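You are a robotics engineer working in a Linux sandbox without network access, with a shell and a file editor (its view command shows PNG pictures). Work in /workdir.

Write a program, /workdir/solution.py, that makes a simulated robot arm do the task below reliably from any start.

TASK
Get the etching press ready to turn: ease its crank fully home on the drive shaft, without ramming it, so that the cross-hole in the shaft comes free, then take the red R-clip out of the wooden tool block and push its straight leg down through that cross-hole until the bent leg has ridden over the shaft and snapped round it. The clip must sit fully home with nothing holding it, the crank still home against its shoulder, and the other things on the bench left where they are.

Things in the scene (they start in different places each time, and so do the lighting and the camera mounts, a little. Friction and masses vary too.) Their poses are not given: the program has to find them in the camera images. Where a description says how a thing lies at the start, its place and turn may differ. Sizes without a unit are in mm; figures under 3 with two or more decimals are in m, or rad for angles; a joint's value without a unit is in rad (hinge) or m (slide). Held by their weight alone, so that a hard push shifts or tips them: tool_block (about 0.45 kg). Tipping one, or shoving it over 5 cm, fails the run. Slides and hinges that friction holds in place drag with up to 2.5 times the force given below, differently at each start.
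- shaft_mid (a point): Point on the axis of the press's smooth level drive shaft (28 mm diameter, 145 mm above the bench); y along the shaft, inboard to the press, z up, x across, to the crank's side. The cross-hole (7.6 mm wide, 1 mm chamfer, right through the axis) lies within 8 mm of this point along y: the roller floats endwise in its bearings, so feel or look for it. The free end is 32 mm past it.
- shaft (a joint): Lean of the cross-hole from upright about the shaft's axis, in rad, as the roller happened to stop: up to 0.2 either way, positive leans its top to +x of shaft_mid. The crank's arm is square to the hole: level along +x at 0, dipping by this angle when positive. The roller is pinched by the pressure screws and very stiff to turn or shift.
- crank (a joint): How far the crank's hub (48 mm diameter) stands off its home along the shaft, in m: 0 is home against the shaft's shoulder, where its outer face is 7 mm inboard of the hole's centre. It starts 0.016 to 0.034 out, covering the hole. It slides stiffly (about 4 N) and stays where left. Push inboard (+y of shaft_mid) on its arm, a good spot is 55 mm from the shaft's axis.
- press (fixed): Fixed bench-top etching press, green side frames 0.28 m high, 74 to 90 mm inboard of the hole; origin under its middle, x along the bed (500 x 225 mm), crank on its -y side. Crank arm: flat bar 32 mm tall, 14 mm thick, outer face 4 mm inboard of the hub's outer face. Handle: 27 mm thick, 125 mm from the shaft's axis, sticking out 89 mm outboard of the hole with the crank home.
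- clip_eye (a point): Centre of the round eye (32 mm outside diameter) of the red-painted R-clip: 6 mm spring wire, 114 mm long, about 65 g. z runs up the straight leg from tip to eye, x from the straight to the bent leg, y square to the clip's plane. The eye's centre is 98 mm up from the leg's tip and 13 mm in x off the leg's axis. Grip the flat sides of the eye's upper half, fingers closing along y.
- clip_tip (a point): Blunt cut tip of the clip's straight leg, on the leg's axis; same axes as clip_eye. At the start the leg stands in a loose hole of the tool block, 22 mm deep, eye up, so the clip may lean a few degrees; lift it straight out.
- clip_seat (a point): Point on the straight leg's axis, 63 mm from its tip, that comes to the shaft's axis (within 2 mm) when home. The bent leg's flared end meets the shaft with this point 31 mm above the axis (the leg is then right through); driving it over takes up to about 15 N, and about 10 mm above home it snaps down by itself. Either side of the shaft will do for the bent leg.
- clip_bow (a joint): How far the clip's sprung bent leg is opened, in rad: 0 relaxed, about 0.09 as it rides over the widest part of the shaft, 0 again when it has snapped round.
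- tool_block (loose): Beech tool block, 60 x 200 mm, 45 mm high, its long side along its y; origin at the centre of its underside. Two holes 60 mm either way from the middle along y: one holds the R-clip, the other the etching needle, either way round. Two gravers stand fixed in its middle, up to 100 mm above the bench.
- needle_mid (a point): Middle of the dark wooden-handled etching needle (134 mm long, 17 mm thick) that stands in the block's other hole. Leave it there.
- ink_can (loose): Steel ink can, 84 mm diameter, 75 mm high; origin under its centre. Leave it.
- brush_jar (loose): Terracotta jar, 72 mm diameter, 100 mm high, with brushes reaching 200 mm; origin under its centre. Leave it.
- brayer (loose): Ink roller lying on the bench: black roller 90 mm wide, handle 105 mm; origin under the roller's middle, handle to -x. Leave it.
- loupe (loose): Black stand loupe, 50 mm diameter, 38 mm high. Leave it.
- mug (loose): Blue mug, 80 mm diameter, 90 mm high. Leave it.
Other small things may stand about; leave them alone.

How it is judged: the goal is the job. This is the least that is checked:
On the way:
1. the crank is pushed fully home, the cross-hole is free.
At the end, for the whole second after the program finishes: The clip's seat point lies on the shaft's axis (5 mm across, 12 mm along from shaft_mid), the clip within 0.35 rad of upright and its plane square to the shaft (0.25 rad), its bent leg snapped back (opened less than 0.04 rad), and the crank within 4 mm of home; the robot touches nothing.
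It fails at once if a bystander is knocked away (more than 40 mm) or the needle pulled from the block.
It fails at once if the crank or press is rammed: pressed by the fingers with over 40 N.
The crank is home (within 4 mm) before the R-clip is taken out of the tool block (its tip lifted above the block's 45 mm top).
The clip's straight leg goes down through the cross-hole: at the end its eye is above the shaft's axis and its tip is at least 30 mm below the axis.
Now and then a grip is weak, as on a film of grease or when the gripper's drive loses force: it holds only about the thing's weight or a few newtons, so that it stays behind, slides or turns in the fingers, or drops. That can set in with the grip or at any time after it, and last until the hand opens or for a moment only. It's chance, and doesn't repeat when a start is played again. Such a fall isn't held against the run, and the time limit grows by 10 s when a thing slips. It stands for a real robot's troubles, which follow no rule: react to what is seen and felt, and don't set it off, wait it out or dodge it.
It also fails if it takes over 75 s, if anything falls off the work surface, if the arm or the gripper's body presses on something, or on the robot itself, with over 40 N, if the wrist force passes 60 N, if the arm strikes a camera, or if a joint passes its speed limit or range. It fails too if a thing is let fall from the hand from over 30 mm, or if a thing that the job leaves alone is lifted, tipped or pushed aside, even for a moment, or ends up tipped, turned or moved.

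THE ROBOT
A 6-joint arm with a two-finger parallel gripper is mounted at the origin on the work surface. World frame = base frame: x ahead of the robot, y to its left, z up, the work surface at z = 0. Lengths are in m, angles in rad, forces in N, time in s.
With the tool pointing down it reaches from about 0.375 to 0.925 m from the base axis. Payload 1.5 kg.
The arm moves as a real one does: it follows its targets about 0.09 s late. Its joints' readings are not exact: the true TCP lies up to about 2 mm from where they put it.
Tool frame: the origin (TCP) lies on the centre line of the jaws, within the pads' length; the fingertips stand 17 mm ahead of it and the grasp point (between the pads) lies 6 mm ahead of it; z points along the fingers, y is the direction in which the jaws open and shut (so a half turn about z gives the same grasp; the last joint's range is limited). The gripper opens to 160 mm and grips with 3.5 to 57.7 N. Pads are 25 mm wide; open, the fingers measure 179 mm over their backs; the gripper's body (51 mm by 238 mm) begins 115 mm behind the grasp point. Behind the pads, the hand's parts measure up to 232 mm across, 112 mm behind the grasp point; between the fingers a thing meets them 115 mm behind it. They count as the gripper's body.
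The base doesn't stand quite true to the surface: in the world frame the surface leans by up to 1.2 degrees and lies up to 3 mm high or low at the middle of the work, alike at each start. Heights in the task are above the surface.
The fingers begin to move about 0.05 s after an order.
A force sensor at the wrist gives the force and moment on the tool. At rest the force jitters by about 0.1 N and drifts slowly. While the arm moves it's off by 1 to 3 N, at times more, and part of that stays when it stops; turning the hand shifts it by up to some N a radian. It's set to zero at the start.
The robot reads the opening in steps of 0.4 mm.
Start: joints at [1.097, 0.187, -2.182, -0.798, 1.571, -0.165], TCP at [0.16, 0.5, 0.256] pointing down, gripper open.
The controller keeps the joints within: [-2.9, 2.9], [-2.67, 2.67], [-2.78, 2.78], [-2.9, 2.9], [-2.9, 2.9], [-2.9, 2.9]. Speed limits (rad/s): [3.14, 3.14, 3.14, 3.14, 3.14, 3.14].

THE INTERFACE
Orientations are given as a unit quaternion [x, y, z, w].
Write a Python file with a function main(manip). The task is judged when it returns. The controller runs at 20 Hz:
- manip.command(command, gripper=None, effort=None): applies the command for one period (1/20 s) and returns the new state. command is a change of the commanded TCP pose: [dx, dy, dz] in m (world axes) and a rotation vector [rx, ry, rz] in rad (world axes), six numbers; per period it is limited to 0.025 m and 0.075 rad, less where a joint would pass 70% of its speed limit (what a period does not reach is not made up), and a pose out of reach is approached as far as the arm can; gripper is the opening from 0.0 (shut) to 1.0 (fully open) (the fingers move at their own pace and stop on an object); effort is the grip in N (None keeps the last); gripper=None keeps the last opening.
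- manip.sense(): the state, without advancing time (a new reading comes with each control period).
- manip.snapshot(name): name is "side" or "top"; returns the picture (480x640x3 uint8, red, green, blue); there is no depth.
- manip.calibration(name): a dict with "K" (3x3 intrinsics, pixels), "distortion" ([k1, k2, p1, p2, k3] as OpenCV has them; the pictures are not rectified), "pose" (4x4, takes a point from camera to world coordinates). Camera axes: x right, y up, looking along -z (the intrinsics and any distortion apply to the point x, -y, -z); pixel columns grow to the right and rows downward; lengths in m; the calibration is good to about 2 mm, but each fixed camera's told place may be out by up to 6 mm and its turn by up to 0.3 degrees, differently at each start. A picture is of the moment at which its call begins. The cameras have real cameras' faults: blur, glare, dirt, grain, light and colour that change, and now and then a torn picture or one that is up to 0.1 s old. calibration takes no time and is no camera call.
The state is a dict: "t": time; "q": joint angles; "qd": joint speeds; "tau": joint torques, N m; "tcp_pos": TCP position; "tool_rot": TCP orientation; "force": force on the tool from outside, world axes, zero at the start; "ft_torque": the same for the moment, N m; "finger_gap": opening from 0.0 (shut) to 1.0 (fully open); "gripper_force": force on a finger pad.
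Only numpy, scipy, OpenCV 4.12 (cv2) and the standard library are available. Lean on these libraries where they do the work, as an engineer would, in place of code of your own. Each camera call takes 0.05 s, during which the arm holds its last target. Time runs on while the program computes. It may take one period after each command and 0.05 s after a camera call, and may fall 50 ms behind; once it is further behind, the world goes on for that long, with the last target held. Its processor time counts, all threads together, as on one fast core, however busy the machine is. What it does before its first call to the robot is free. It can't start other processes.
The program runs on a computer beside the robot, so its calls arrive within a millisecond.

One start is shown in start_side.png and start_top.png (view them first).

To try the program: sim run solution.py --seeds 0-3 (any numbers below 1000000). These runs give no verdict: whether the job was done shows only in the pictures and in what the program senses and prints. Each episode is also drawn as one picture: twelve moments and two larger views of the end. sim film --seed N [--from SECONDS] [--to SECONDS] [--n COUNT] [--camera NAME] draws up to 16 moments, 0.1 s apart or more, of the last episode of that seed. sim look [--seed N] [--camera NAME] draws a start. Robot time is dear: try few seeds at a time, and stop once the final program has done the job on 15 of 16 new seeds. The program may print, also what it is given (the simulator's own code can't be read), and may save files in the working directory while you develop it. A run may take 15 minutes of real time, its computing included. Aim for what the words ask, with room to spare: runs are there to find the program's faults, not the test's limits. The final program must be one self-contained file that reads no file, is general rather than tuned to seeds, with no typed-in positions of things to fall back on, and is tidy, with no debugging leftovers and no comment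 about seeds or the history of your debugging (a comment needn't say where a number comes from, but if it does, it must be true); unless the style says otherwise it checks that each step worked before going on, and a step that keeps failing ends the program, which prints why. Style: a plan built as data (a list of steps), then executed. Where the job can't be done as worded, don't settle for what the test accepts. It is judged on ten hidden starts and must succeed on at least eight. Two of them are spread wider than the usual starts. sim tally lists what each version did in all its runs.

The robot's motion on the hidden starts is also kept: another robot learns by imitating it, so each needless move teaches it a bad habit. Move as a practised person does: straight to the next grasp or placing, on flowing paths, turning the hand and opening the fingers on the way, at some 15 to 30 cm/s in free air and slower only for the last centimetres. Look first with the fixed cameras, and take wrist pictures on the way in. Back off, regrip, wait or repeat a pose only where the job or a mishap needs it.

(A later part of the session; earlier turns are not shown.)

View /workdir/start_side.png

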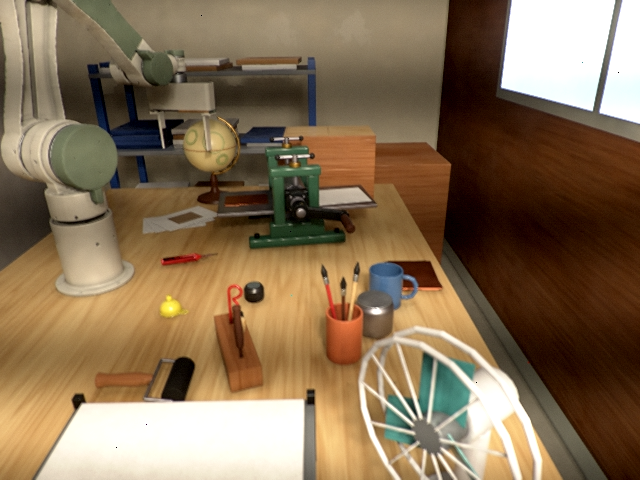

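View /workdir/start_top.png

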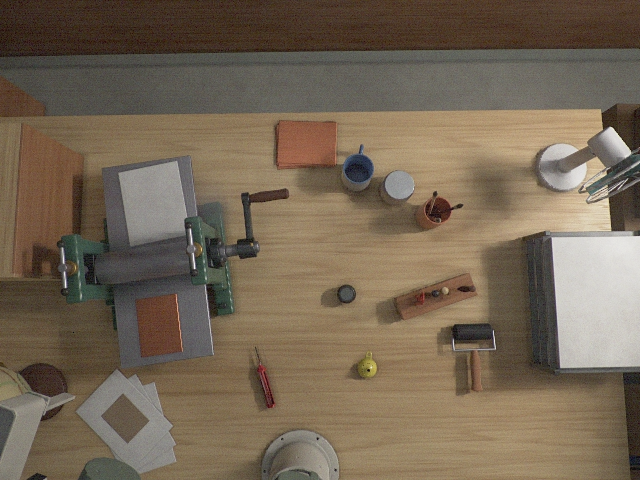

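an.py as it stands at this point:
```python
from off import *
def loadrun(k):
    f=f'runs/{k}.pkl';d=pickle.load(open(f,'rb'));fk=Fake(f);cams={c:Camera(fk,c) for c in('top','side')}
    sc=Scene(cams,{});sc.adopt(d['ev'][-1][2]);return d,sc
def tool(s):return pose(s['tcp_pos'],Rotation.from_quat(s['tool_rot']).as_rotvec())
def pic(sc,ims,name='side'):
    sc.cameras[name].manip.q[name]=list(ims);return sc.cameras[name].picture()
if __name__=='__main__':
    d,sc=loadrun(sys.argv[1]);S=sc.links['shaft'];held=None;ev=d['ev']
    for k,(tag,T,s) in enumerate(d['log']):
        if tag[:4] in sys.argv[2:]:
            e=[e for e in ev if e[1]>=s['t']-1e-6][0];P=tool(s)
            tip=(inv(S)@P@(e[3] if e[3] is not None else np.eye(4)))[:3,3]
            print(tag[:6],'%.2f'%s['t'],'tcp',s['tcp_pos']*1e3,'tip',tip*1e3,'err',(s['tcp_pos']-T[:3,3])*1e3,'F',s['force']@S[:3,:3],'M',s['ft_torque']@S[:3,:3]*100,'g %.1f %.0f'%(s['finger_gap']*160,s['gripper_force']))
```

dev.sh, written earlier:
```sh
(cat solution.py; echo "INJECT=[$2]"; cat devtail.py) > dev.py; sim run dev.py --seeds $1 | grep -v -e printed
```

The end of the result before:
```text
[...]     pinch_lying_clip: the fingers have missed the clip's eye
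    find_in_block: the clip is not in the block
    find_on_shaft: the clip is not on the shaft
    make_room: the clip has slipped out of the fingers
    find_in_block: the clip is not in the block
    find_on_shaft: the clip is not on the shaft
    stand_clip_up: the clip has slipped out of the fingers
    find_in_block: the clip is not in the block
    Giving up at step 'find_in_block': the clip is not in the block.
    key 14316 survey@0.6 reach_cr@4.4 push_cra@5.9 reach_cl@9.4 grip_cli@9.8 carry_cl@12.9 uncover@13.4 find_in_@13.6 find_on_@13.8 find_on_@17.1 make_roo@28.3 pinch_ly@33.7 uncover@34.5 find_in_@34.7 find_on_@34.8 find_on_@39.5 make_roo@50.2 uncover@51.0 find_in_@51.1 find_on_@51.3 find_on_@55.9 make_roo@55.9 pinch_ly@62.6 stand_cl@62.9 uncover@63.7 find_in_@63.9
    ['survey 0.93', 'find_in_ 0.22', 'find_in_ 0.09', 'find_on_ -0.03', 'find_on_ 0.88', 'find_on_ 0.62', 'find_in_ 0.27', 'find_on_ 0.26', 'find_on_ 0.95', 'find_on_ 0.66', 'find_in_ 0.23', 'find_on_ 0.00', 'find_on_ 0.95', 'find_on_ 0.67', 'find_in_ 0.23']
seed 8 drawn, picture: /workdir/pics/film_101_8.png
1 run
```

```bash
cd /workdir; python3 - <<'E'
from an import *
d,sc=loadrun(14316);B=sc.links['bench']
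for tag,T,s in d['log']:
    P=tool(s);low=apply(inv(B)@P,[(12.5e-3,0,.017),(-12.5e-3,0,.017)])[:,2].min()
    if low<.005 and (tag[:4] in('pinc','stan') or s['t']>43):print(tag[:5],'%.2f'%s['t'],s['tcp_pos']*1e3,'low %.1f'%(low*1e3),s['force'],'g %.1f %.0f'%(s['finger_gap']*160,s['gripper_force']),s['q'].round(2))
E
sim film --seed 8 --from 31.5 --to 34.5 --n 8 --camera side
```

```text
pinch 28.32 [ 571.  -133.6   19.4] low 3.5 [-0.2  0.5 -0.1] g 47.3 0 [-0.4  0.9 -2.1 -1.4  1.6  0.2]
pinch 28.37 [ 571.  -133.6   19.3] low 3.5 [-0.1  0.7 -0.1] g 50.3 0 [-0.4  0.9 -2.1 -1.4  1.6  0.2]
pinch 28.42 [ 570.9 -133.6   19.4] low 3.5 [ 0.   0.7 -0.1] g 51.4 0 [-0.4  0.9 -2.1 -1.4  1.6  0.2]
pinch 28.47 [ 570.7 -133.5   19.6] low 3.7 [-0.   0.6 -0.3] g 51.8 0 [-0.4  0.9 -2.1 -1.4  1.6  0.2]
pinch 28.52 [ 570.4 -133.4   20.3] low 4.4 [ 0.2  0.7 -0.9] g 51.8 0 [-0.4  0.9 -2.1 -1.4  1.6  0.2]
pinch 31.67 [ 572.1 -134.5   24.7] low 4.8 [0.1 0.8 0.2] g 51.8 0 [-0.4  0.9 -1.4 -0.1  1.7  0.1]
pinch 31.72 [ 572.  -134.5   24.3] low 4.4 [0.1 0.7 0.2] g 51.8 0 [-0.4  0.9 -1.4 -0.1  1.7  0.1]
pinch 31.77 [ 572.1 -134.5   24. ] low 4.0 [0.2 0.7 0.3] g 51.8 0 [-0.4  0.9 -1.4 -0.1  1.7  0.1]
pinch 31.82 [ 572.  -134.5   23.6] low 3.7 [0.2 0.7 0.3] g 51.8 0 [-0.4  0.9 -1.4 -0.1  1.7  0.1]
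pinch 31.87 [ 572.  -134.5   23.3] low 3.4 [0.2 0.3 0.3] g 51.8 0 [-0.4  0.9 -1.4 -0.1  1.7  0.1]
pinch 31.92 [ 572.  -134.4   23. ] low 3.0 [0.2 0.5 0.3] g 51.8 0 [-0.4  0.9 -1.4 -0.1  1.7  0.1]
pinch 31.97 [ 571.9 -134.4   22.6] low 2.7 [0.2 0.6 0.2] g 51.8 0 [-0.4  0.9 -1.4 -0.1  1.7  0.1]
pinch 32.02 [ 571.9 -134.4   22.3] low 2.4 [0.3 0.5 0.2] g 51.8 0 [-0.4  0.9 -1.4 -0.1  1.7  0.1]
pinch 32.07 [ 571.9 -134.4   22. ] low 2.1 [0.2 0.5 0.2] g 51.8 0 [-0.4  0.9 -1.4 -0.1  1.7  0.1]
pinch 32.12 [ 571.9 -134.4   21.8] low 1.8 [0.2 0.6 0.1] g 51.8 0 [-0.4  0.9 -1.4 -0.1  1.7  0.1]
pinch 32.17 [ 571.9 -134.4   21.4] low 1.5 [0.1 0.5 0.2] g 51.8 0 [-0.4  0.9 -1.4 -0.1  1.7  0.1]
pinch 32.22 [ 571.9 -134.4   21.1] low 1.2 [0.1 0.5 0.5] g 51.8 0 [-0.4  0.9 -1.4 -0.1  1.7  0.1]
pinch 32.27 [ 571.9 -134.4   20.8] low 0.9 [0.2 0.5 0.3] g 51.8 0 [-0.4  0.9 -1.4 -0.1  1.7  0.1]
pinch 32.32 [ 571.9 -134.4   20.5] low 0.6 [0.3 0.5 0.3] g 51.8 0 [-0.4  0.9 -1.4 -0.1  1.7  0.1]
pinch 32.37 [ 571.9 -134.4   20.2] low 0.3 [0.2 0.5 0.2] g 51.8 0 [-0.4  0.9 -1.4 -0.1  1.7  0.1]
pinch 32.42 [ 571.9 -134.4   19.9] low -0.0 [0.1 0.5 0.2] g 51.8 0 [-0.4  0.9 -1.4 -0.1  1.7  0.1]
pinch 32.47 [ 571.9 -134.4   19.6] low -0.3 [0.1 0.5 0.2] g 51.8 0 [-0.4  0.9 -1.4 -0.1  1.7  0.1]
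pinch 32.52 [ 571.9 -134.4   19.3] low -0.6 [0.2 0.6 0.4] g 51.8 0 [-0.4  0.9 -1.4 -0.1  1.7  0.1]
pinch 32.57 [ 571.9 -134.4   19.2] low -0.8 [-0.3  0.5  2.3] g 51.8 1 [-0.4  0.9 -1.4 -0.1  1.7  0.1]
pinch 32.62 [ 571.9 -134.4   19.1] low -0.9 [-1.   0.7  4.2] g 51.8 2 [-0.4  0.9 -1.4 -0.1  1.7  0.1]
pinch 32.67 [ 572.  -134.4   19.1] low -0.9 [-1.   0.7  4.6] g 51.8 2 [-0.4  0.9 -1.4 -0.1  1.7  0.1]
pinch 32.72 [ 572.  -134.4   19.1] low -0.9 [-1.   0.5  4.3] g 51.8 2 [-0.4  0.9 -1.4 -0.1  1.7  0.1]
pinch 32.77 [ 571.9 -134.4   19.1] low -0.9 [-1.   0.4  4.4] g 51.8 2 [-0.4  0.9 -1.4 -0.1  1.7  0.1]
pinch 32.82 [ 572.  -134.4   19.1] low -0.9 [-0.8  0.5  3.9] g 51.8 2 [-0.4  0.9 -1.4 -0.1  1.7  0.1]
pinch 32.87 [ 572.  -134.4   19.2] low -0.8 [-0.6  0.6  2.2] g 51.8 1 [-0.4  0.9 -1.4 -0.1  1.7  0.1]
pinch 32.92 [ 571.9 -134.4   19.3] low -0.6 [-0.1  0.5  0.6] g 51.8 0 [-0.4  0.9 -1.4 -0.1  1.7  0.1]
pinch 32.97 [ 571.8 -134.4   19.6] low -0.4 [0.  0.4 0.1] g 51.8 0 [-0.4  0.9 -1.4 -0.1  1.7  0.1]
pinch 33.02 [ 571.7 -134.3   20. ] low 0.0 [0.  0.5 0.3] g 51.8 0 [-0.4  0.9 -1.4 -0.1  1.7  0.1]
pinch 33.07 [ 571.8 -134.3   20.4] low 0.4 [-0.1  0.6  0.3] g 51.8 0 [-0.4  0.9 -1.4 -0.1  1.7  0.1]
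pinch 33.12 [ 572.  -134.4   20.6] low 0.7 [0.2 0.6 0.4] g 51.8 0 [-0.4  0.9 -1.4 -0.1  1.7  0.1]
pinch 33.17 [ 571.9 -134.4   20.7] low 0.7 [0.2 0.5 0.2] g 51.8 0 [-0.4  0.9 -1.4 -0.1  1.7  0.1]
pinch 33.22 [ 571.8 -134.3   20.7] low 0.7 [0.  0.5 0.2] g 47.6 0 [-0.4  0.9 -1.4 -0.1  1.7  0.1]
pinch 33.27 [ 571.8 -134.3   20.7] low 0.8 [0.1 0.5 0. ] g 39.6 0 [-0.4  0.9 -1.4 -0.1  1.7  0.1]
pinch 33.32 [ 571.8 -134.3   20.7] low 0.8 [0.3 0.2 3.2] g 30.1 20 [-0.4  0.9 -1.4 -0.1  1.7  0.1]
pinch 33.37 [ 571.9 -134.3   21.1] low 1.1 [-0.1  0.8  1.6] g 28.6 34 [-0.4  0.9 -1.4 -0.1  1.7  0.1]
pinch 33.42 [ 572.1 -134.1   21.2] low 1.3 [-0.1  1.4  3.2] g 27.8 34 [-0.4  0.9 -1.4 -0.1  1.7  0.1]
pinch 33.47 [ 572.9 -132.3   21.8] low 1.9 [-0.7 12.3  1.2] g 19.8 1 [-0.4  0.9 -1.4 -0.1  1.7  0.1]
pinch 33.52 [ 572.5 -134.6   21.7] low 1.7 [1.1 0.3 2. ] g 6.9 0 [-0.4  0.9 -1.4 -0.1  1.7  0.1]
pinch 33.57 [ 571.7 -134.2   21.3] low 1.3 [0.1 1.  5.7] g 2.7 18 [-0.4  0.9 -1.4 -0.1  1.7  0.1]
pinch 33.62 [ 571.9 -134.5   21.9] low 1.9 [-2.1  0.5  8. ] g 1.1 8 [-0.4  0.9 -1.4 -0.1  1.7  0.1]
pinch 33.67 [ 572.4 -134.3   22.1] low 2.2 [-0.7  0.8 10.3] g 0.4 6 [-0.4  0.9 -1.4 -0.1  1.7  0.1]
pinch 33.72 [ 572.4 -134.3   22.2] low 2.3 [-1.   1.   9.7] g 0.4 6 [-0.4  0.9 -1.4 -0.1  1.7  0.1]
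make_ 44.61 [ 563.9 -147.    20.7] low 4.9 [0.3 0.7 0.1] g 51.8 0 [-0.4  0.9 -2.1 -1.5  1.6  0.3]
make_ 44.66 [ 563.8 -147.    20.3] low 4.4 [0.1 1.  0.1] g 51.8 0 [-0.4  0.9 -2.1 -1.5  1.6  0.3]
make_ 44.71 [ 563.8 -147.    19.9] low 4.0 [0.1 0.7 0.1] g 51.8 0 [-0.4  0.9 -2.1 -1.5  1.6  0.3]
make_ 44.76 [ 563.8 -147.    19.5] low 3.7 [0.2 0.8 0.3] g 51.8 0 [-0.4  0.9 -2.1 -1.5  1.6  0.3]
make_ 44.81 [ 563.8 -146.9   19.2] low 3.4 [0.  0.7 0.1] g 51.8 0 [-0.4  0.9 -2.1 -1.5  1.6  0.3]
make_ 44.86 [ 563.8 -146.9   18.9] low 3.0 [-0.   0.8  0.1] g 51.8 0 [-0.4  0.9 -2.1 -1.5  1.6  0.3]
make_ 44.91 [ 563.8 -146.9   18.6] low 2.7 [0.1 0.7 0.2] g 51.8 0 [-0.4  0.9 -2.1 -1.5  1.6  0.3]
make_ 44.96 [ 563.8 -146.9   18.3] low 2.4 [0.  0.6 0.1] g 51.8 0 [-0.4  0.9 -2.1 -1.5  1.6  0.3]
make_ 45.01 [ 563.8 -146.9   18. ] low 2.1 [-0.   0.5  0.2] g 51.8 0 [-0.4  0.9 -2.1 -1.5  1.6  0.3]
make_ 45.06 [ 563.8 -146.9   17.7] low 1.8 [0.1 0.6 0.3] g 51.8 0 [-0.4  0.9 -2.1 -1.5  1.6  0.3]
make_ 45.11 [ 563.7 -146.9   17.4] low 1.5 [-0.   0.6  0.1] g 51.8 0 [-0.4  0.9 -2.1 -1.5  1.6  0.3]
make_ 45.16 [ 563.7 -146.9   17. ] low 1.2 [0.1 0.6 0.2] g 51.8 0 [-0.4  0.9 -2.1 -1.5  1.6  0.3]
make_ 45.21 [ 563.7 -146.9   16.8] low 0.9 [-0.   0.7  0.1] g 51.8 0 [-0.4  0.9 -2.1 -1.5  1.6  0.3]
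make_ 45.26 [ 563.8 -146.9   16.5] low 0.6 [-0.   0.5  0.2] g 51.8 0 [-0.4  0.9 -2.1 -1.5  1.6  0.3]
make_ 45.31 [ 563.8 -146.9   16.3] low 0.4 [-2.7  1.2  4.6] g 51.8 2 [-0.4  0.9 -2.1 -1.5  1.6  0.3]
make_ 45.36 [ 563.8 -146.9   16.3] low 0.4 [-5.4  1.8  8.9] g 51.8 5 [-0.4  0.9 -2.1 -1.5  1.6  0.3]
make_ 45.41 [ 563.8 -146.9   16.3] low 0.4 [-5.6  1.9  8.5] g 51.8 4 [-0.4  0.9 -2.1 -1.5  1.6  0.3]
make_ 45.46 [ 563.8 -146.9   16.3] low 0.4 [-5.5  1.9  8.7] g 51.8 4 [-0.4  0.9 -2.1 -1.5  1.6  0.3]
make_ 45.51 [ 563.8 -146.9   16.3] low 0.4 [-4.3  1.6  6. ] g 51.8 3 [-0.4  0.9 -2.1 -1.5  1.6  0.3]
make_ 45.56 [ 563.8 -146.9   16.3] low 0.5 [-2.3  1.2  2.4] g 51.8 1 [-0.4  0.9 -2.1 -1.5  1.6  0.3]
make_ 45.61 [ 563.9 -146.9   16.4] low 0.6 [0.1 0.7 0.1] g 51.8 0 [-0.4  0.9 -2.1 -1.5  1.6  0.3]
make_ 45.66 [ 563.9 -147.    16.8] low 0.9 [-0.   0.8  0. ] g 51.8 0 [-0.4  0.9 -2.1 -1.5  1.6  0.3]
make_ 45.71 [ 564.  -147.    17.2] low 1.3 [ 0.   0.7 -0.2] g 51.8 0 [-0.4  0.9 -2.1 -1.5  1.6  0.3]
make_ 45.76 [ 564.2 -147.1   17.6] low 1.8 [-0.1  0.6  0.4] g 51.8 0 [-0.4  0.9 -2.1 -1.5  1.6  0.3]
make_ 45.81 [ 564.3 -147.1   17.9] low 2.0 [-0.   0.7  0.4] g 51.8 0 [-0.4  0.9 -2.1 -1.5  1.6  0.3]
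make_ 45.86 [ 564.2 -147.1   17.8] low 2.0 [-0.2  0.6  0.1] g 51.8 0 [-0.4  0.9 -2.1 -1.5  1.6  0.3]
make_ 45.91 [ 564.2 -147.    17.8] low 1.9 [0.  0.7 0.1] g 47.6 0 [-0.4  0.9 -2.1 -1.5  1.6  0.3]
make_ 45.96 [ 564.2 -147.1   17.8] low 2.0 [0.1 0.4 0.1] g 39.6 0 [-0.4  0.9 -2.1 -1.5  1.6  0.3]
make_ 46.01 [ 564.1 -147.    17.9] low 2.0 [-1.1  0.3  2.5] g 30.1 34 [-0.4  0.9 -2.1 -1.5  1.6  0.3]
make_ 46.06 [ 564.1 -147.1   17.9] low 2.1 [0.1 0.4 0.3] g 29.7 35 [-0.4  0.9 -2.1 -1.5  1.6  0.3]
make_ 46.11 [ 564.1 -147.1   17.9] low 2.1 [0.4 0.5 0.3] g 29.7 35 [-0.4  0.9 -2.1 -1.5  1.6  0.3]
make_ 46.16 [ 564.1 -147.    18. ] low 2.1 [0.3 0.3 0.5] g 29.7 35 [-0.4  0.9 -2.1 -1.5  1.6  0.3]
make_ 46.21 [ 564. -147.   18.] low 2.1 [0.4 0.5 0.5] g 29.7 35 [-0.4  0.9 -2.1 -1.5  1.6  0.3]
make_ 46.26 [ 563.9 -147.    18. ] low 2.1 [0.4 0.5 0.3] g 29.7 35 [-0.4  0.9 -2.1 -1.5  1.6  0.3]
make_ 46.31 [ 563.7 -146.8   18. ] low 2.1 [ 0.2  0.4 -0.4] g 29.7 35 [-0.4  0.9 -2.1 -1.5  1.6  0.3]
make_ 46.36 [ 563.3 -146.7   18.1] low 2.2 [ 0.1  0.6 -0.8] g 29.7 35 [-0.4  0.9 -2.1 -1.5  1.6  0.3]
make_ 46.41 [ 563.1 -146.6   18.6] low 2.7 [ 0.1  0.7 -1.1] g 29.7 35 [-0.4  0.9 -2.1 -1.5  1.6  0.3]
make_ 46.46 [ 563.1 -146.6   19.6] low 3.7 [ 0.1  0.5 -1.2] g 29.7 35 [-0.4  0.9 -2.1 -1.4  1.6  0.3]
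make_ 49.06 [ 564.  -116.6   20.6] low 4.9 [ 0.1  0.6 -0.6] g 29.7 35 [-0.3  0.9 -2.1 -1.5  1.6  0.3]
make_ 49.11 [ 563.9 -116.7   20.2] low 4.4 [ 0.   0.6 -0.7] g 29.7 35 [-0.3  0.9 -2.1 -1.5  1.6  0.3]
make_ 49.16 [ 563.8 -116.7   19.8] low 4.0 [ 0.   0.6 -0.8] g 29.7 35 [-0.3  0.9 -2.1 -1.5  1.6  0.3]
pinch 60.86 [ 559.2 -119.8   24.5] low 4.8 [0.4 0.5 0.4] g 51.8 0 [-0.4  0.9 -1.5 -0.1  1.7  0.2]
pinch 60.91 [ 559.1 -119.8   24.1] low 4.4 [0.1 0.4 0.2] g 51.8 0 [-0.4  0.9 -1.5 -0.1  1.7  0.2]
pinch 60.96 [ 559.  -119.7   23.7] low 4.0 [0.1 0.6 0.1] g 51.8 0 [-0.4  0.9 -1.5 -0.1  1.7  0.2]
pinch 61.01 [ 559.  -119.7   23.4] low 3.6 [0.3 0.5 0.2] g 51.8 0 [-0.4  0.9 -1.5 -0.1  1.7  0.2]
pinch 61.06 [ 559.  -119.7   23. ] low 3.3 [0.3 0.5 0.3] g 51.8 0 [-0.4  0.9 -1.5 -0.1  1.7  0.2]
pinch 61.11 [ 559.1 -119.8   22.8] low 3.0 [0.3 0.4 0.2] g 51.8 0 [-0.4  0.9 -1.5 -0.1  1.7  0.2]
pinch 61.16 [ 559.1 -119.8   22.4] low 2.7 [0.2 0.6 0.4] g 51.8 0 [-0.4  0.9 -1.5 -0.1  1.7  0.2]
pinch 61.21 [ 559.  -119.8   22.1] low 2.4 [0.1 0.5 0.3] g 51.8 0 [-0.4  0.9 -1.5 -0.1  1.7  0.2]
pinch 61.26 [ 559.  -119.7   21.8] low 2.1 [0.4 0.5 0.3] g 51.8 0 [-0.4  0.9 -1.5 -0.1  1.7  0.2]
pinch 61.31 [ 559.  -119.7   21.5] low 1.8 [0.3 0.5 0.2] g 51.8 0 [-0.4  0.9 -1.5 -0.1  1.7  0.2]
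pinch 61.36 [ 559.  -119.8   21.2] low 1.5 [0.2 0.5 0.4] g 51.8 0 [-0.4  0.9 -1.5 -0.2  1.7  0.2]
pinch 61.41 [ 559.  -119.7   20.9] low 1.2 [0.1 0.6 0.4] g 51.8 0 [-0.4  0.9 -1.5 -0.2  1.7  0.2]
pinch 61.46 [ 559.  -119.7   20.6] low 0.9 [0.3 0.5 0.7] g 51.8 0 [-0.4  0.9 -1.5 -0.2  1.7  0.2]
pinch 61.51 [ 559.  -119.7   20.3] low 0.6 [0.2 0.5 0.3] g 51.8 0 [-0.4  0.9 -1.5 -0.2  1.7  0.2]
pinch 61.56 [ 559.  -119.7   20. ] low 0.3 [0.2 0.5 0.3] g 51.8 0 [-0.4  0.9 -1.5 -0.2  1.7  0.2]
pinch 61.61 [ 559.  -119.7   19.7] low -0.0 [0.1 0.4 0.2] g 51.8 0 [-0.4  0.9 -1.5 -0.2  1.7  0.2]
pinch 61.66 [ 559.  -119.7   19.4] low -0.3 [0.  0.4 0.3] g 51.8 0 [-0.4  0.9 -1.5 -0.2  1.7  0.2]
pinch 61.71 [ 559.  -119.7   19.1] low -0.6 [0.3 0.4 0.3] g 51.8 0 [-0.4  0.9 -1.5 -0.2  1.7  0.2]
pinch 61.76 [ 559.1 -119.7   18.9] low -0.8 [-0.2  0.3  2.3] g 51.8 1 [-0.4  0.9 -1.5 -0.2  1.7  0.2]
pinch 61.81 [ 559.1 -119.7   18.8] low -0.9 [-0.8  0.5  4.3] g 51.8 2 [-0.4  0.9 -1.5 -0.2  1.7  0.2]
pinch 61.86 [ 559.1 -119.7   18.8] low -0.9 [-0.6  0.3  4.6] g 51.8 2 [-0.4  0.9 -1.5 -0.2  1.7  0.2]
pinch 61.91 [ 559.1 -119.7   18.8] low -0.9 [-0.8  0.5  4.3] g 51.8 2 [-0.4  0.9 -1.5 -0.2  1.7  0.2]
pinch 61.96 [ 559.1 -119.7   18.8] low -0.9 [-0.9  0.5  4.6] g 51.8 2 [-0.4  0.9 -1.5 -0.2  1.7  0.2]
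pinch 62.01 [ 559.1 -119.7   18.8] low -0.9 [-0.8  0.5  3.8] g 51.8 2 [-0.4  0.9 -1.5 -0.2  1.7  0.2]
pinch 62.06 [ 559.1 -119.7   18.9] low -0.8 [-0.4  0.2  1.9] g 51.8 1 [-0.4  0.9 -1.5 -0.2  1.7  0.2]
pinch 62.11 [ 559.  -119.7   19.1] low -0.6 [0.2 0.4 0.3] g 51.8 0 [-0.4  0.9 -1.5 -0.2  1.7  0.2]
pinch 62.16 [ 558.9 -119.7   19.4] low -0.3 [0.2 0.4 0.1] g 51.8 0 [-0.4  0.9 -1.5 -0.2  1.7  0.2]
pinch 62.21 [ 558.9 -119.7   19.8] low 0.1 [0.1 0.5 0.2] g 51.8 0 [-0.4  0.9 -1.5 -0.2  1.7  0.2]
pinch 62.26 [ 559.  -119.7   20.2] low 0.5 [0.4 0.6 0.3] g 51.8 0 [-0.4  0.9 -1.5 -0.2  1.7  0.2]
pinch 62.31 [ 559.1 -119.7   20.4] low 0.7 [0.3 0.5 0.3] g 51.8 0 [-0.4  0.9 -1.5 -0.2  1.7  0.2]
pinch 62.36 [ 559.  -119.7   20.5] low 0.8 [0.1 0.5 0.2] g 51.8 0 [-0.4  0.9 -1.5 -0.2  1.7  0.2]
pinch 62.41 [ 558.9 -119.7   20.5] low 0.8 [0.2 0.4 0.1] g 47.6 0 [-0.4  0.9 -1.5 -0.2  1.7  0.2]
pinch 62.46 [ 558.9 -119.6   20.5] low 0.8 [0.2 0.5 0.1] g 39.6 0 [-0.4  0.9 -1.5 -0.2  1.7  0.2]
pinch 62.51 [ 559.  -119.6   20.6] low 0.8 [-0.  -1.   3.9] g 30.1 20 [-0.4  0.9 -1.5 -0.2  1.7  0.2]
pinch 62.56 [ 559.1 -119.6   20.9] low 1.1 [0.1 0.4 2. ] g 28.2 35 [-0.4  0.9 -1.5 -0.2  1.7  0.2]
pinch 62.61 [ 559.3 -119.5   21. ] low 1.3 [0.4 1.4 2.9] g 27.8 33 [-0.4  0.9 -1.5 -0.2  1.7  0.2]
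stand 62.66 [ 560.6 -118.6   21.7] low 1.9 [4.1 6.6 1.4] g 17.1 0 [-0.4  0.9 -1.5 -0.2  1.7  0.2]
stand 62.71 [ 559.6 -119.9   21.3] low 1.6 [1.4 0.6 1.2] g 6.1 0 [-0.4  0.9 -1.5 -0.2  1.7  0.2]
stand 62.76 [ 558.9 -119.7   21.1] low 1.3 [-1.   1.3  4.9] g 2.3 23 [-0.4  0.9 -1.5 -0.1  1.7  0.2]
stand 62.81 [ 559.1 -119.6   21.5] low 1.8 [-2.1  1.3 10.8] g 1.1 6 [-0.4  0.9 -1.5 -0.1  1.7  0.2]
stand 62.86 [ 559.3 -119.5   22. ] low 2.2 [-1.9  1.1 10.1] g 0.4 6 [-0.4  0.9 -1.5 -0.1  1.7  0.2]
stand 62.91 [ 559.2 -119.6   22. ] low 2.2 [-1.6  1.2 10. ] g 0.4 6 [-0.4  0.9 -1.5 -0.1  1.7  0.2]
uncov 62.96 [ 559.1 -119.7   22. ] low 2.3 [-2.   0.9  9.8] g 0.4 6 [-0.4  0.9 -1.5 -0.1  1.7  0.2]
uncov 63.01 [ 559.6 -119.1   21.9] low 2.1 [1.4 3.  2.9] g 5.0 1 [-0.4  0.9 -1.5 -0.1  1.7  0.2]
uncov 63.06 [ 558.8 -119.3   21.4] low 1.7 [0.5 1.7 0. ] g 13.0 0 [-0.4  0.9 -1.5 -0.1  1.7  0.2]
uncov 63.11 [ 558.3 -119.6   21.2] low 1.5 [-0.1  0.3 -0.4] g 22.5 0 [-0.4  0.9 -1.5 -0.1  1.7  0.2]
uncov 63.16 [ 558.4 -119.7   22. ] low 2.2 [ 0.3 -0.1 -0. ] g 27.4 0 [-0.4  0.9 -1.5 -0.1  1.7  0.2]
uncov 63.21 [ 558.  -119.2   23.7] low 4.0 [ 0.2  0.5 -0.9] g 29.0 0 [-0.4  0.9 -1.5 -0.1  1.7  0.2]
picture: /workdir/pics/part_0_8.png
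```

```bash
cd /workdir && cat -n solution.py | sed -n 1,560p
```

```bash
cd /workdir && cat -n solution.py | sed -n 560,1100p; cat dev.sh devtail.py; sim tally
```

```text
     1	"""Ease an etching press's crank home and secure it with the R-clip from the tool block.
     2	
     3	Models of the press, crank and block are fitted to both cameras' pictures. Pushing the crank
     4	home tells by touch where the cross-hole lies along the shaft, and a side picture of the clip
     5	held just above the shaft tells where its tip is across it. The job itself is PLAN, at the end.
     6	"""
     7	import itertools
     8	from collections import Counter, namedtuple
     9	
    10	import cv2
    11	import numpy as np
    12	from scipy.ndimage import distance_transform_edt, gaussian_filter1d, map_coordinates
    13	from scipy.optimize import least_squares
    14	from scipy.spatial import ConvexHull, cKDTree
    15	from scipy.spatial.transform import Rotation, Slerp
    16	
    17	cv2.setNumThreads(1)
    18	MM = 1e-3
    19	PERIOD, LAG = 0.05, 0.1
    20	X, Y, Z = np.eye(3)
    21	RED = np.float32([1, -1.5, 0.5])    # weights of red, green and blue that pick out red
    22	inv = np.linalg.inv
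    23	
    24	
    25	class Failure(Exception):
    26	    """A step did not work; the message says why."""
    27	
    28	
    29	class ClipLost(Failure):
    30	    """The clip is no longer between the fingers."""
    31	
    32	
    33	def pose(position=(0, 0, 0), rotvec=(0, 0, 0)):
    34	    """A 4x4 transform."""
    35	    matrix = np.eye(4)
    36	    matrix[:3, :3] = cv2.Rodrigues(np.asarray(rotvec, float))[0]
    37	    matrix[:3, 3] = position
    38	    return matrix
    39	
    40	
    41	def apply(transform, points):
    42	    return np.asarray(points) @ transform[:3, :3].T + transform[:3, 3]
    43	
    44	
    45	def turn_between(start, end):
    46	    """The rotation vector, in world axes, from one pose to another."""
    47	    return Rotation.from_matrix(end[:3, :3] @ start[:3, :3].T).as_rotvec()
    48	
    49	
    50	def heading(transform):
    51	    return np.arctan2(transform[1, 0], transform[0, 0])
    52	
    53	
    54	def at_height(transform, height):
    55	    return pose(Z * (height - transform[2, 3])) @ transform
    56	
    57	
    58	# ------------------------------------------------------------------ shapes
    59	
    60	SHAFT_MID = np.array([0, -231, 145]) * MM     # in the press's frame
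    61	SHAFT_RADIUS, HUB_RADIUS = 14 * MM, 24 * MM
    62	HUB_FACE, ARM_FACE = 7 * MM, 11 * MM          # the crank's outer faces, inboard of the hole when home
    63	BLOCK_HOLES = [pose((0, y * MM, 45 * MM)) for y in (-60, 60)]
    64	HOLE_DEPTH = 22 * MM
    65	SEAT = 63 * MM                                # up the clip's leg from its tip
    66	FLARE = 32 * MM                               # tip below the shaft's axis when the bent leg meets the shaft
    67	FINGERTIP = 17 * MM                           # ahead of the TCP
    68	FINGER_HALF_WIDTH = 12.5 * MM
    69	DOWN = pose(rotvec=X * np.pi)
    70	ROBOT_BASE = pose(rotvec=X * np.pi / 2)       # its y axis is upright
    71	HALF_TURN = pose(rotvec=Z * np.pi)
    72	GRASP = pose((13 * MM, 0, 112 * MM)) @ DOWN   # the tool in the frame of the clip's tip
    73	
    74	Part = namedtuple("Part", "link colour corners planes")
    75	
    76	
    77	def part(link, colour, corners):
    78	    """A convex solid, corners in mm. Its colour says what edge outlines it (None: it only hides things)."""
    79	    corners = np.array(corners, float) * MM
    80	    return Part(link, colour, corners, np.unique(ConvexHull(corners).equations.round(7), axis=0))
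    81	
    82	
    83	def box(link, colour, xs, ys, zs, bevel=0.0):
    84	    corners = np.array(list(itertools.product(xs, ys, zs)), float)
    85	    inward = np.sign(corners.mean(0) - corners) * bevel
    86	    return part(link, colour, np.unique(np.vstack([corners + inward * (1 - axis) for axis in (X, Y, Z)]), axis=0))
    87	
    88	
    89	def rod(link, colour, x, z, rings, sides=16):
    90	    """A round solid along y, from rings of (y, radius)."""
    91	    angles = np.linspace(0, 2 * np.pi, sides, endpoint=False)
    92	    return part(link, colour, [(x + r * np.cos(a), y, z + r * np.sin(a)) for y, r in rings for a in angles])
    93	
    94	
    95	def side_frame(y):
    96	    return [box("press", "green", (-74, 74), (y - 17, y + 17), (219, 244), 3),
    97	            box("press", "green", (-68, -36), (y - 12, y + 12), (72, 219), 2),
    98	            box("press", "green", (36, 68), (y - 12, y + 12), (72, 219), 2),
    99	            box("press", "green", (-83.5, 83.5), (y - 13, y + 13), (26, 72), 2),
   100	            box("press", "green", (-149, 149), (y - 21, y + 21), (0, 26), 3),
   101	            box("press", None, (-60, 60), (y - 9, y + 9), (266, 284)),
   102	            box("press", None, (-16, 16), (y - 16, y + 16), (244, 258), 5)]
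   103	
   104	
   105	# Sizes that the task does not give were measured in the cameras' pictures.
   106	PARTS = [*side_frame(-135), *side_frame(135),
   107	         box("press", "plain", (-239, 259), (-112, 112), (97, 102)),
   108	         rod("press", None, 0, 145, [(-168, 37), (150, 37)]),
   109	         rod("shaft", "plain", 0, 0, [(-32, 12.5), (-30, 14), (46.5, 14)]),
   110	         rod("shaft", None, 0, 0, [(46.5, 20), (60, 20)]),
   111	         rod("crank", "dark", 0, 0, [(7, 24), (46.5, 24)]),
   112	         box("crank", "dark", (20, 115), (11, 25), (-16, 16), 1),
   113	         rod("crank", "dark", 125, 0, [(9.5, 16.5), (26, 16.5)]),
   114	         rod("crank", "plain", 125, 0, [(-89, 10), (-85, 13.2), (-20, 12.2), (9.5, 10)]),
   115	         box("block", "wood", (-30, 30), (-100, 100), (0, 45)),
   116	         rod("robot", "white", 0, 0, [(0, 98), (12, 98)], 48),
   117	         rod("robot", "white", 0, 0, [(12, 72.5), (160, 72.5)], 48)]
   118	
   119	
   120	def clip_wire():
   121	    """Points along the clip's wire, 1.5 mm apart, in the frame of its tip."""
   122	    eye = [(13 + 13 * np.cos(a), 98 + 13 * np.sin(a)) for a in np.radians(np.arange(180, -61, -20))]
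   123	    bent_leg = [(9.5, 80), (15.5, 71.5), (17.7, 63), (16, 56), (12, 48.5), (14.5, 40), (23, 26)]
   124	    path = np.array([(0, 0), *eye, *bent_leg])
   125	    along = np.r_[0, np.cumsum(np.linalg.norm(np.diff(path, axis=0), axis=1))]
   126	    stations = np.arange(2, along[-1], 1.5)
   127	    return np.c_[np.interp(stations, along, path[:, 0]), 0 * stations, np.interp(stations, along, path[:, 1])] * MM
   128	
   129	
   130	def filled_box(*spans):
   131	    """Points about 10 mm apart through a box given in mm."""
   132	    return np.array(list(itertools.product(*(np.linspace(a, b, 2 + int((b - a) / 10)) for a, b in spans)))) * MM
   133	
   134	
   135	WIRE = clip_wire()
   136	EYE = np.array([13, 0, 98]) * MM
   137	HAND = np.vstack([filled_box((-13, 13), (-36, 36), (-106, 17)), filled_box((-26, 26), (-119, 119), (-170, -106)),
   138	                  filled_box((-50, 50), (-50, 50), (-300, -170))])    # fingers, body and wrist in the tool's frame
   139	
   140	
   141	# ------------------------------------------------------------------ pictures
   142	
   143	class Camera:
   144	    """A calibrated camera whose told pose can be corrected by a small shift and turn."""
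   145	
   146	    def __init__(self, manip, name):
   147	        self.manip, self.name = manip, name
   148	        calibration = manip.calibration(name)
   149	        self.matrix = np.asarray(calibration["K"], float)
   150	        self.told = np.asarray(calibration["pose"], float) @ np.diag([1.0, -1, -1, 1])
   151	        self.maps = cv2.initUndistortRectifyMap(self.matrix, np.asarray(calibration["distortion"], float), None,
   152	                                                self.matrix, (640, 480), cv2.CV_32FC1)
   153	        self.correct(np.zeros(6))
   154	
   155	    def correct(self, error):
   156	        frame = self.told @ pose(error[:3], error[3:])
   157	        self.centre = frame[:3, 3]
   158	        self.rays = self.matrix @ frame[:3, :3].T
   159	
   160	    def project(self, points):
   161	        """Pixels of world points in the rectified picture."""
   162	        image = (points - self.centre) @ self.rays.T
   163	        return image[..., :2] / image[..., 2:]
   164	
   165	    def picture(self):
   166	        """The median of three pictures (which drops a torn or stale one), without lens distortion."""
   167	        a, b, c = (self.manip.snapshot(self.name) for _ in range(3))
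   168	        median = cv2.max(cv2.min(a, b), cv2.min(cv2.max(a, b), c))
   169	        return cv2.remap(median, *self.maps, cv2.INTER_CUBIC, borderMode=cv2.BORDER_REPLICATE).astype(np.float32)
   170	
   171	
   172	def sample(image, pixels):
   173	    """Bilinear samples at a 2-D array of pixels."""
   174	    return cv2.remap(image, pixels.astype(np.float32), None, cv2.INTER_LINEAR, borderMode=cv2.BORDER_REPLICATE)
   175	
   176	
   177	def redness(image, floor=30):
   178	    """High on red paint, low on green paint. A low floor evens out shade, a high one keeps dark things quiet."""
   179	    logs = cv2.log(cv2.GaussianBlur(image, (0, 0), 0.6) + floor)
   180	    return logs @ RED * (1 + floor / 120)
   181	
   182	
   183	def red_lines(image, floor=30):
   184	    """Thin red things, with their surroundings taken away."""
   185	    return cv2.morphologyEx(np.maximum(redness(image, floor), 0), cv2.MORPH_TOPHAT, np.ones((9, 9), np.uint8))
   186	
   187	
   188	def rectangle(x, y, half_x, half_y):
   189	    """A soft-edged rectangle, 1 inside and 0 outside."""
   190	    return np.clip(0.5 + np.minimum(half_x - abs(x), half_y - abs(y)) / 0.006, 0, 1)
   191	
   192	
   193	class Workspace:
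   194	    """A level grid over all that the arm can reach, for searching pictures as if seen from straight above."""
   195	
   196	    def __init__(self, cell):
   197	        self.cell, self.xs, self.ys = cell, np.arange(0.1, 1.05, cell), np.arange(-0.75, 0.75, cell)
   198	        self.in_reach = (abs(np.hypot(self.xs[:, None], self.ys) - 0.55) < 0.17) & (abs(self.ys) < self.xs[:, None])
   199	
   200	    def grid(self, height):
   201	        return np.stack(np.broadcast_arrays(self.xs[:, None], self.ys, height), -1)
   202	
   203	    def view(self, camera, image, height):
   204	        return sample(image, camera.project(self.grid(height)))
   205	
   206	    def lookup(self, view, points):
   207	        return map_coordinates(view, (points[:, :2] - (self.xs[0], self.ys[0])).T / self.cell, order=0, mode="nearest")
   208	
   209	    def search(self, layers, reach, yaws, count):
   210	        """The `count` best distinct (x, y, yaw) for layers of (view, pattern(x, y), OpenCV matching method)."""
   211	        half = int(reach / self.cell)
   212	        u, v = np.mgrid[-half:half + 1, -half:half + 1].astype(np.float32) * self.cell
   213	        turned = [(u * np.cos(yaw) + v * np.sin(yaw), v * np.cos(yaw) - u * np.sin(yaw)) for yaw in yaws]
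   214	        scores = np.array([sum(cv2.matchTemplate(view, np.float32(pattern(x, y)), method) for view, pattern, method in layers)
   215	                           for x, y in turned])
   216	        found, near = [], int(0.04 / self.cell)
   217	        for _ in range(count):
   218	            k, i, j = np.unravel_index(scores.argmax(), scores.shape)
   219	            found.append((self.xs[i + half], self.ys[j + half], yaws[k]))
   220	            scores[abs(yaws - yaws[k]) < 0.5, max(i - near, 0):i + near + 1, max(j - near, 0):j + near + 1] = -np.inf
   221	        return found
   222	
   223	
   224	# ------------------------------------------------------------------ finding the clip
   225	
   226	class ClipModel:
   227	    """Clip poses near a nominal one: six values shift it and turn it about a pivot, in its own axes."""
   228	
   229	    def __init__(self, nominal, pivot, spread, trials):
   230	        self.frame, self.pivot, self.spread = nominal @ pose(pivot), np.asarray(pivot), np.asarray(spread)
   231	        self.trials = np.array(list(itertools.product(*trials)), float)
   232	
   233	    def place(self, values):
   234	        return self.frame @ pose(values[:3], (*values[3:5], 0)) @ pose(rotvec=values[5] * Z) @ pose(-self.pivot)
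   235	
   236	    def search(self, views, wire=WIRE):
   237	        """The trial that lays most of the wire on red in (camera, red lines) views: (score, values)."""
   238	        angles = self.trials[:, 3:]
   239	        turns = (Rotation.from_rotvec(angles * (1, 1, 0)) * Rotation.from_rotvec(angles * Z)).as_matrix()
   240	        points = apply(self.frame, (wire[::4] - self.pivot) @ turns.transpose(0, 2, 1) + self.trials[:, None, :3])
   241	        scores = np.prod([sample(lines, camera.project(points)).mean(1) for camera, lines in views], axis=0)
   242	        return scores.max() ** (1 / len(views)), self.trials[scores.argmax()]
   243	
   244	    def fit(self, views, start, visible):
   245	        """Refine values against the views, using the wire where visible(world points). Returns (pose, correlation)."""
   246	        wire = WIRE[visible(apply(self.place(start), WIRE))]
   247	        if len(wire) < 20:
   248	            return self.place(start), 0.0
   249	        patches = []
   250	        for camera, lines in views:
   251	            near = np.zeros(lines.shape, np.uint8)
   252	            for pixel in camera.project(apply(self.place(start), wire[::2])).round().astype(int).tolist():
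   253	                cv2.circle(near, pixel, 4, 1, -1)
   254	            rows, columns = np.nonzero(near)
   255	            if len(rows) < 20:
   256	                return self.place(start), 0.0
   257	            seen = lines[rows, columns]
   258	            radius = 3 * MM * camera.matrix[0, 0] / np.linalg.norm(self.frame[:3, 3] - camera.centre)
   259	            patches.append((camera, np.c_[columns, rows], np.minimum(seen / (np.percentile(seen, 93) + 0.02), 1), radius))
   260	        seen = np.concatenate([patch[2] for patch in patches])
   261	
   262	        def drawn(values):
   263	            points = apply(self.place(values), wire)
   264	            off_wire = [cKDTree(camera.project(points)).query(pixels)[0] - radius for camera, pixels, _, radius in patches]
   265	            return 0.5 - 0.5 * np.tanh(np.concatenate(off_wire) - 0.2)
   266	
   267	        def residuals(change):
   268	            return np.r_[(drawn(start + change) - seen) / 0.4, (start + change) / self.spread]
   269	
   270	        values = start + least_squares(residuals, np.zeros(6), x_scale=np.minimum(self.spread, 0.1), loss="soft_l1",
   271	                                       max_nfev=10, ftol=1e-4).x
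   272	        return self.place(values), np.corrcoef(drawn(values), seen)[0, 1]
   273	
   274	
   275	def clip_in_block(hole, yaw):
   276	    """A clip that stands in a hole of the block, leaning a little and turned within an eighth of a turn of `yaw`."""
   277	    leans = (-0.05, 0, 0.05)
   278	    return ClipModel(hole @ pose(-HOLE_DEPTH * Z), HOLE_DEPTH * Z, (0.004, 0.004, 0.001, 0.05, 0.05, 10),
< truncated lines 279-334 >
...a, points, solids):
   335	        """For each solid and world point: whether the sight line meets the solid before the point, and at all."""
   336	        before, at_all = [], []
   337	        for solid in solids:
   338	            local = inv(self.links[solid.link])
   339	            eye = apply(local, camera.centre)
   340	            rate = solid.planes[:, :3] @ (apply(local, points) - eye).T
   341	            cross = -(solid.planes[:, :3] @ eye + solid.planes[:, 3])[:, None] / (rate + 1e-12)
   342	            enter, leave = np.where(rate < 0, cross, 0).max(0), np.where(rate > 0, cross, 9).min(0)
   343	            at_all.append(enter < leave)
   344	            before.append((enter < leave) & (enter < 1))
   345	        return np.array(before), np.array(at_all)
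   346	
   347	    def outline(self, camera, link):
   348	        """Yield the visible outline of a link as (colour, points on the link, outward normals in the picture)."""
   349	        solids = [solid for solid in PARTS if solid.link == link or {solid.link, link} <= {"press", "shaft", "crank"}]
   350	        points, normals, colours = [], [], []
   351	        for solid in solids:
   352	            if solid.link == link and solid.colour:
   353	                pixels = camera.project(apply(self.links[link], solid.corners))
   354	                start = cv2.convexHull(pixels.astype(np.float32), returnPoints=False)[:, 0]
   355	                end = np.roll(start, -1)
   356	                sides = pixels[end] - pixels[start]
   357	                lengths = np.linalg.norm(sides, axis=1) + 1e-9
   358	                stations = np.arange(0, lengths.sum(), 3.0 if link == "press" else 2.0)
   359	                k = np.searchsorted(np.cumsum(lengths), stations)
   360	                short = ((np.cumsum(lengths)[k] - stations) / lengths[k])[:, None]
   361	                points.append(short * solid.corners[start[k]] + (1 - short) * solid.corners[end[k]])
   362	                normals.append(sides[k, ::-1] * (1, -1) / lengths[k, None])
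   363	                colours += [solid.colour] * len(k)
   364	        points, normals, colours = np.vstack(points), np.vstack(normals), np.array(colours)
   365	        world = apply(self.links[link], points)
   366	        two_pixels_out = world + 2 * ((world - camera.centre) @ camera.rays[2:].T) * (normals @ inv(camera.rays)[:, :2].T)
   367	        before, at_all = self.sight_lines(camera, two_pixels_out, solids)
   368	        in_picture = (abs(camera.project(world) - (319.5, 239.5)) < (314, 234)).all(1)
   369	        for colour in np.unique(colours):
   370	            alike = [colour not in ("plain", "wood") and colour == (solid.colour or "dark") for solid in solids]
   371	            keep = (colours == colour) & in_picture & ~before.any(0) & ~at_all[alike].any(0)
   372	            if keep.any():
   373	                yield colour, points[keep], normals[keep]
   374	
   375	    def edge_strength(self, camera, colour, pixels, normals):
   376	        """How much the picture looks like the edge of a part of that colour, at (point, trial) pixels."""
   377	        image, step = self.images[camera.name], 0.8 * normals[:, None]
   378	        inside, outside = sample(image, pixels - step), sample(image, pixels + step)
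   379	        change = inside - outside
   380	        if colour == "green":
   381	            return np.maximum(change @ np.float32([-1, 1, 0]), 0)
   382	        if colour == "white":
   383	            return np.maximum(change[..., 2], 0)
   384	        if colour == "dark":
   385	            return np.maximum(change @ np.float32([-1, -1, -1]) / 3, 0)
   386	        contrast = np.sqrt(change ** 2 @ np.float32([1, 1, 1]) / 3)
   387	        if colour == "wood":    # redder than the bench, which a shadow is not
   388	            return np.sqrt(contrast * np.maximum(200 * np.log((inside + 30) / (outside + 30)) @ RED, 0))
   389	        return contrast
   390	
   391	    def best_move(self, link, moves, names=("top", "side")):
   392	        """Which of some small moves, in the link's own frame, lays its outline best on the pictures' edges."""
   393	        frames, score = self.links[link] @ np.array(moves), 0
   394	        for camera in map(self.cameras.get, names):
   395	            for colour, points, normals in self.outline(camera, link):
   396	                world = (frames[:, :3, :3] @ points.T).transpose(2, 0, 1) + frames[:, :3, 3]
   397	                score = score + np.sqrt(self.edge_strength(camera, colour, camera.project(world), normals)).sum(0)
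   398	        return np.argmax(score)
   399	
   400	    def match(self, links, reach):
   401	        """Pair each outline point with the picture's edge along its normal, within `reach` pixels."""
   402	        offsets = np.arange(-reach, reach + 0.1, 0.5)
   403	        self.matches = [match for match in self.matches if match.link not in links]
   404	        for camera, link in itertools.product(self.cameras.values(), links):
   405	            for colour, points, normals in self.outline(camera, link):
   406	                pixels = camera.project(apply(self.links[link], points))
   407	                strength = self.edge_strength(camera, colour, pixels[:, None] + offsets[:, None] * normals[:, None], normals)
   408	                peak = (strength * np.exp(-0.5 * (offsets / reach) ** 2)).argmax(1)
   409	                k = np.clip(peak, 1, len(offsets) - 2)
   410	                a, b, c = (strength[np.arange(len(k)), k + step] for step in (-1, 0, 1))
   411	                found = offsets[k] + 0.5 * np.clip(0.5 * (c - a) / np.maximum(2 * b - a - c, 1e-6), -1, 1)
   412	                weights = (peak == k) * b ** 2 / (b ** 2 + 8.0 ** 2)
   413	                self.matches.append(self.Match(camera, link, points, normals, (pixels * normals).sum(1) + found, weights))
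   414	
   415	    def misfit(self, match):
   416	        """Pixel distances of outline points from their edges."""
   417	        return (match.camera.project(apply(self.links[match.link], match.points)) * match.normals).sum(1) - match.edges
   418	
   419	    def solve(self, tolerance):
   420	        """One reweighted least-squares pass over the edges, the priors and the felt face of the crank's arm."""
   421	        weights = [m.weights / np.hypot(1, self.misfit(m) / tolerance) for m in self.matches]
   422	
   423	        def residuals(state):
   424	            self.adopt(state)
   425	            rows = [w * self.misfit(m) for w, m in zip(weights, self.matches)] + [state / self.SPREAD]
   426	            if self.felt_face is not None:
   427	                rows.append([(apply(inv(self.links["shaft"]), self.felt_face)[1] - ARM_FACE) / (0.1 * MM)])
   428	            return np.concatenate(rows)
   429	
   430	        start = self.state.copy()
   431	        misfit = residuals(start)
   432	        jacobian = np.array([residuals(start + step) - misfit for step in 1e-6 * np.eye(len(start))]).T / 1e-6
   433	        self.adopt(start - np.linalg.solve(jacobian.T @ jacobian, jacobian.T @ misfit))
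   434	
   435	    def refine(self, links, reaches):
   436	        for reach in reaches:
   437	            self.match(links, reach)
   438	            self.solve(reach / 4)
   439	
   440	    def agreement(self, link):
   441	        """The share of a link's outline that lies on an edge of the pictures."""
   442	        on_edge = [(abs(self.misfit(m)) < 0.8) & (m.weights > 0.3) for m in self.matches if m.link == link]
   443	        return np.concatenate(on_edge).mean() if on_edge else 0.0
   444	
   445	    def local_redness(self, name):
   446	        red = redness(self.images[name])
   447	        return red - cv2.blur(np.clip(red, -0.1, 0.4), (121, 121))
   448	
   449	    def find_press(self):
   450	        """Try the places where both cameras see green at the frames' tops and feet. Returns whether one fits."""
   451	        def layer(height, half_x, half_y):
   452	            top, side = (space.view(camera, green[name], height) for name, camera in self.cameras.items())
   453	            return (top * (side + 0.05), lambda x, y: rectangle(x, abs(y) - 0.135, half_x, half_y)
   454	                    - 0.25 * rectangle(x, abs(y) - 0.135, half_x + 0.04, half_y + 0.02), cv2.TM_CCORR)
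   455	
   456	        space = Workspace(0.008)
   457	        green = {name: np.clip(-self.local_redness(name) - 0.06, 0, 0.15) for name in self.cameras}
   458	        layers = [layer(0.235, 0.074, 0.02), layer(0.02, 0.149, 0.021)]
   459	        for place in space.search(layers, 0.22, np.arange(-0.8, 0.81, 0.08), 4):
   460	            self.adopt(np.zeros(24))
   461	            self.set(self.PRESS, place)
   462	            self.set(self.CRANK, -0.025)
   463	            self.try_places("press", self.PRESS, ["top"])
   464	            self.align_side_camera()
   465	            self.refine(["press"], (4, 3))
   466	            self.refine(["press", "robot"], (5, 2.5))
   467	            if self.agreement("press") > 0.5:
   468	                return True
   469	        return False
   470	
   471	    def align_side_camera(self):
   472	        """The cameras can disagree by several pixels: shift the side one until it sees the press where the top one does."""
   473	        steps = np.arange(-0.021, 0.0211, 0.003)
   474	        shifts = np.array(list(itertools.product(steps, steps, [0])))
   475	        to_press = self.links["press"][:3, :3].T @ self.cameras["side"].told[:3, :3]
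   476	        best = self.best_move("press", [pose(to_press @ shift) for shift in shifts], ["side"])
   477	        self.set(self.CAMERA["side"], np.r_[-shifts[best], 0, 0, 0])
   478	
   479	    def try_places(self, link, index, names):
   480	        """Shift and turn a link on the bench, a little at a time, to where its outline fits best."""
   481	        shifts = 0.004 * np.arange(-3, 4)
   482	        trials = list(itertools.product(shifts, shifts, 0.04 * np.arange(-2, 3)))
   483	        moves = [pose((x, y, 0), Z * yaw) for x, y, yaw in trials]
   484	        for _ in range(3):
   485	            x, y, yaw = trials[self.best_move(link, moves, names)]
   486	            self.set(index, (*apply(self.links[link], (x, y, 0))[:2], self.state[index][2] + yaw))
   487	            if max(abs(x), abs(y)) < 0.005 and abs(yaw) < 0.05:
   488	                break
   489	
   490	    def find_crank(self):
   491	        slides, leans = np.arange(-0.024, 0.0241, 0.002), np.arange(-0.3, 0.301, 0.015)
   492	        for index, values, moves in 2 * [(self.CRANK, slides, [pose(Y * v) for v in slides]),
   493	                                         (self.LEAN, leans, [pose(rotvec=Y * v) for v in leans])]:
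   494	            self.set(index, self.state[index] + values[self.best_move("crank", moves)])
   495	        self.refine(["shaft", "crank"], (4, 2.5))
   496	        return self.agreement("crank") > 0.4
   497	
   498	    def block_candidates(self, views):
   499	        """Fit the block in turn to each place that looks like it and has thin red over a hole; yields the agreement."""
   500	        def top_face(x, y):
   501	            return rectangle(x, y, 0.03, 0.1) - 0.43 * rectangle(x, y, 0.055, 0.125)
   502	
   503	        def over_holes(x, y):
   504	            return 0.008 * rectangle(x, abs(y) - 0.06, 0.025, 0.015)
   505	
   506	        space = Workspace(0.006)
   507	        top, side = (space.view(camera, np.clip(self.local_redness(name), -0.05, 0.15), 0.04)
   508	                     for name, camera in self.cameras.items())
   509	        widened = [(camera, cv2.dilate(lines, np.ones((3, 3)))) for camera, lines in views]
   510	        red_in_both = np.mean([np.sqrt(np.multiply(*(space.view(camera, lines, height) for camera, lines in widened)))
   511	                               for height in (0.1, 0.115, 0.13)], axis=0)
   512	        stands_out = np.clip((red_in_both - cv2.blur(red_in_both, (21, 21))) / 0.15 - 0.15, 0, 1)
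   513	        layers = [(top + 0.25 * side, top_face, cv2.TM_CCOEFF_NORMED), (stands_out, over_holes, cv2.TM_CCORR)]
   514	        start = self.state.copy()
   515	        for place in space.search(layers, 0.13, np.arange(-1.57, 1.57, 0.08), 14):
   516	            self.adopt(start)
   517	            self.set(self.BLOCK, place)
   518	            self.try_places("block", self.BLOCK, ["top", "side"])
   519	            self.refine(["block"], (3, 2, 2))
   520	            yield self.agreement("block")
   521	
   522	    def height_map(self, space, needle_y):
   523	        """An upper bound on the height of what stands on the bench, from where neither camera sees bare wood."""
   524	        def standing(masks, heights, margin):
   525	            views = [space.view(self.cameras[name], np.float32(mask), h) for name, mask in masks.items() for h in heights]
   526	            return distance_transform_edt(np.min(views, axis=0) < 0.5) * space.cell < margin
   527	
   528	        cluttered = {}
   529	        for name, camera in self.cameras.items():
   530	            logs = cv2.log(cv2.GaussianBlur(self.images[name], (0, 0), 1.2) + 10)
   531	            colour = logs[..., ::2] - logs[..., 1:2]
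   532	            wood = np.median(space.view(camera, colour, 0)[space.in_reach], axis=0)
   533	            cluttered[name] = np.linalg.norm(colour - wood, axis=2) > 0.14
   534	        terracotta = {name: cv2.medianBlur(np.uint8(self.local_redness(name) > 0.15), 13) for name in self.cameras}
   535	        heights = np.max([0.04 * standing(cluttered, (0.005, 0.015), 0.012),
   536	                          0.10 * standing(cluttered, (0.02, 0.04, 0.06), 0.015),
   537	                          0.20 * standing(terracotta, (0.03, 0.06), 0.07)], axis=0)
   538	        known = [("block", (-30, -100), (30, 100), 100), ("block", (-18, needle_y - 18), (18, needle_y + 18), 158),
   539	                 ("crank", (-24, -32), (142, 60), 188), ("crank", (108, -89), (142, 26), 188),
   540	                 ("press", (-74, -168), (74, 152), 284), ("press", (-239, -156), (259, 156), 105)]
   541	        for link, low, high, height in known:
   542	            local = apply(inv(self.links[link]), space.grid(0.145 * (link == "crank")))[..., :2] / MM
   543	            inside = ((local > np.subtract(low, 6)) & (local < np.add(high, 6))).all(-1)
   544	            heights[inside] = np.maximum(heights[inside], height * MM)
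   545	        return heights
   546	
   547	
   548	# ------------------------------------------------------------------ the arm
   549	
   550	Leg = namedtuple("Leg", "pose speed gap effort", defaults=(None, None))
   551	
   552	
   553	class Arm:
   554	    """Keeps track of the commanded pose and moves it along smooth paths."""
   555	
   556	    START = (0.16, 0.5, 0.256)    # the first commanded position; the arm rests a little off it
   557	    OPENING = 0.16
   558	    INNER_REACH = 0.385
   559	    TURN_RATE = 1.1
   560
```

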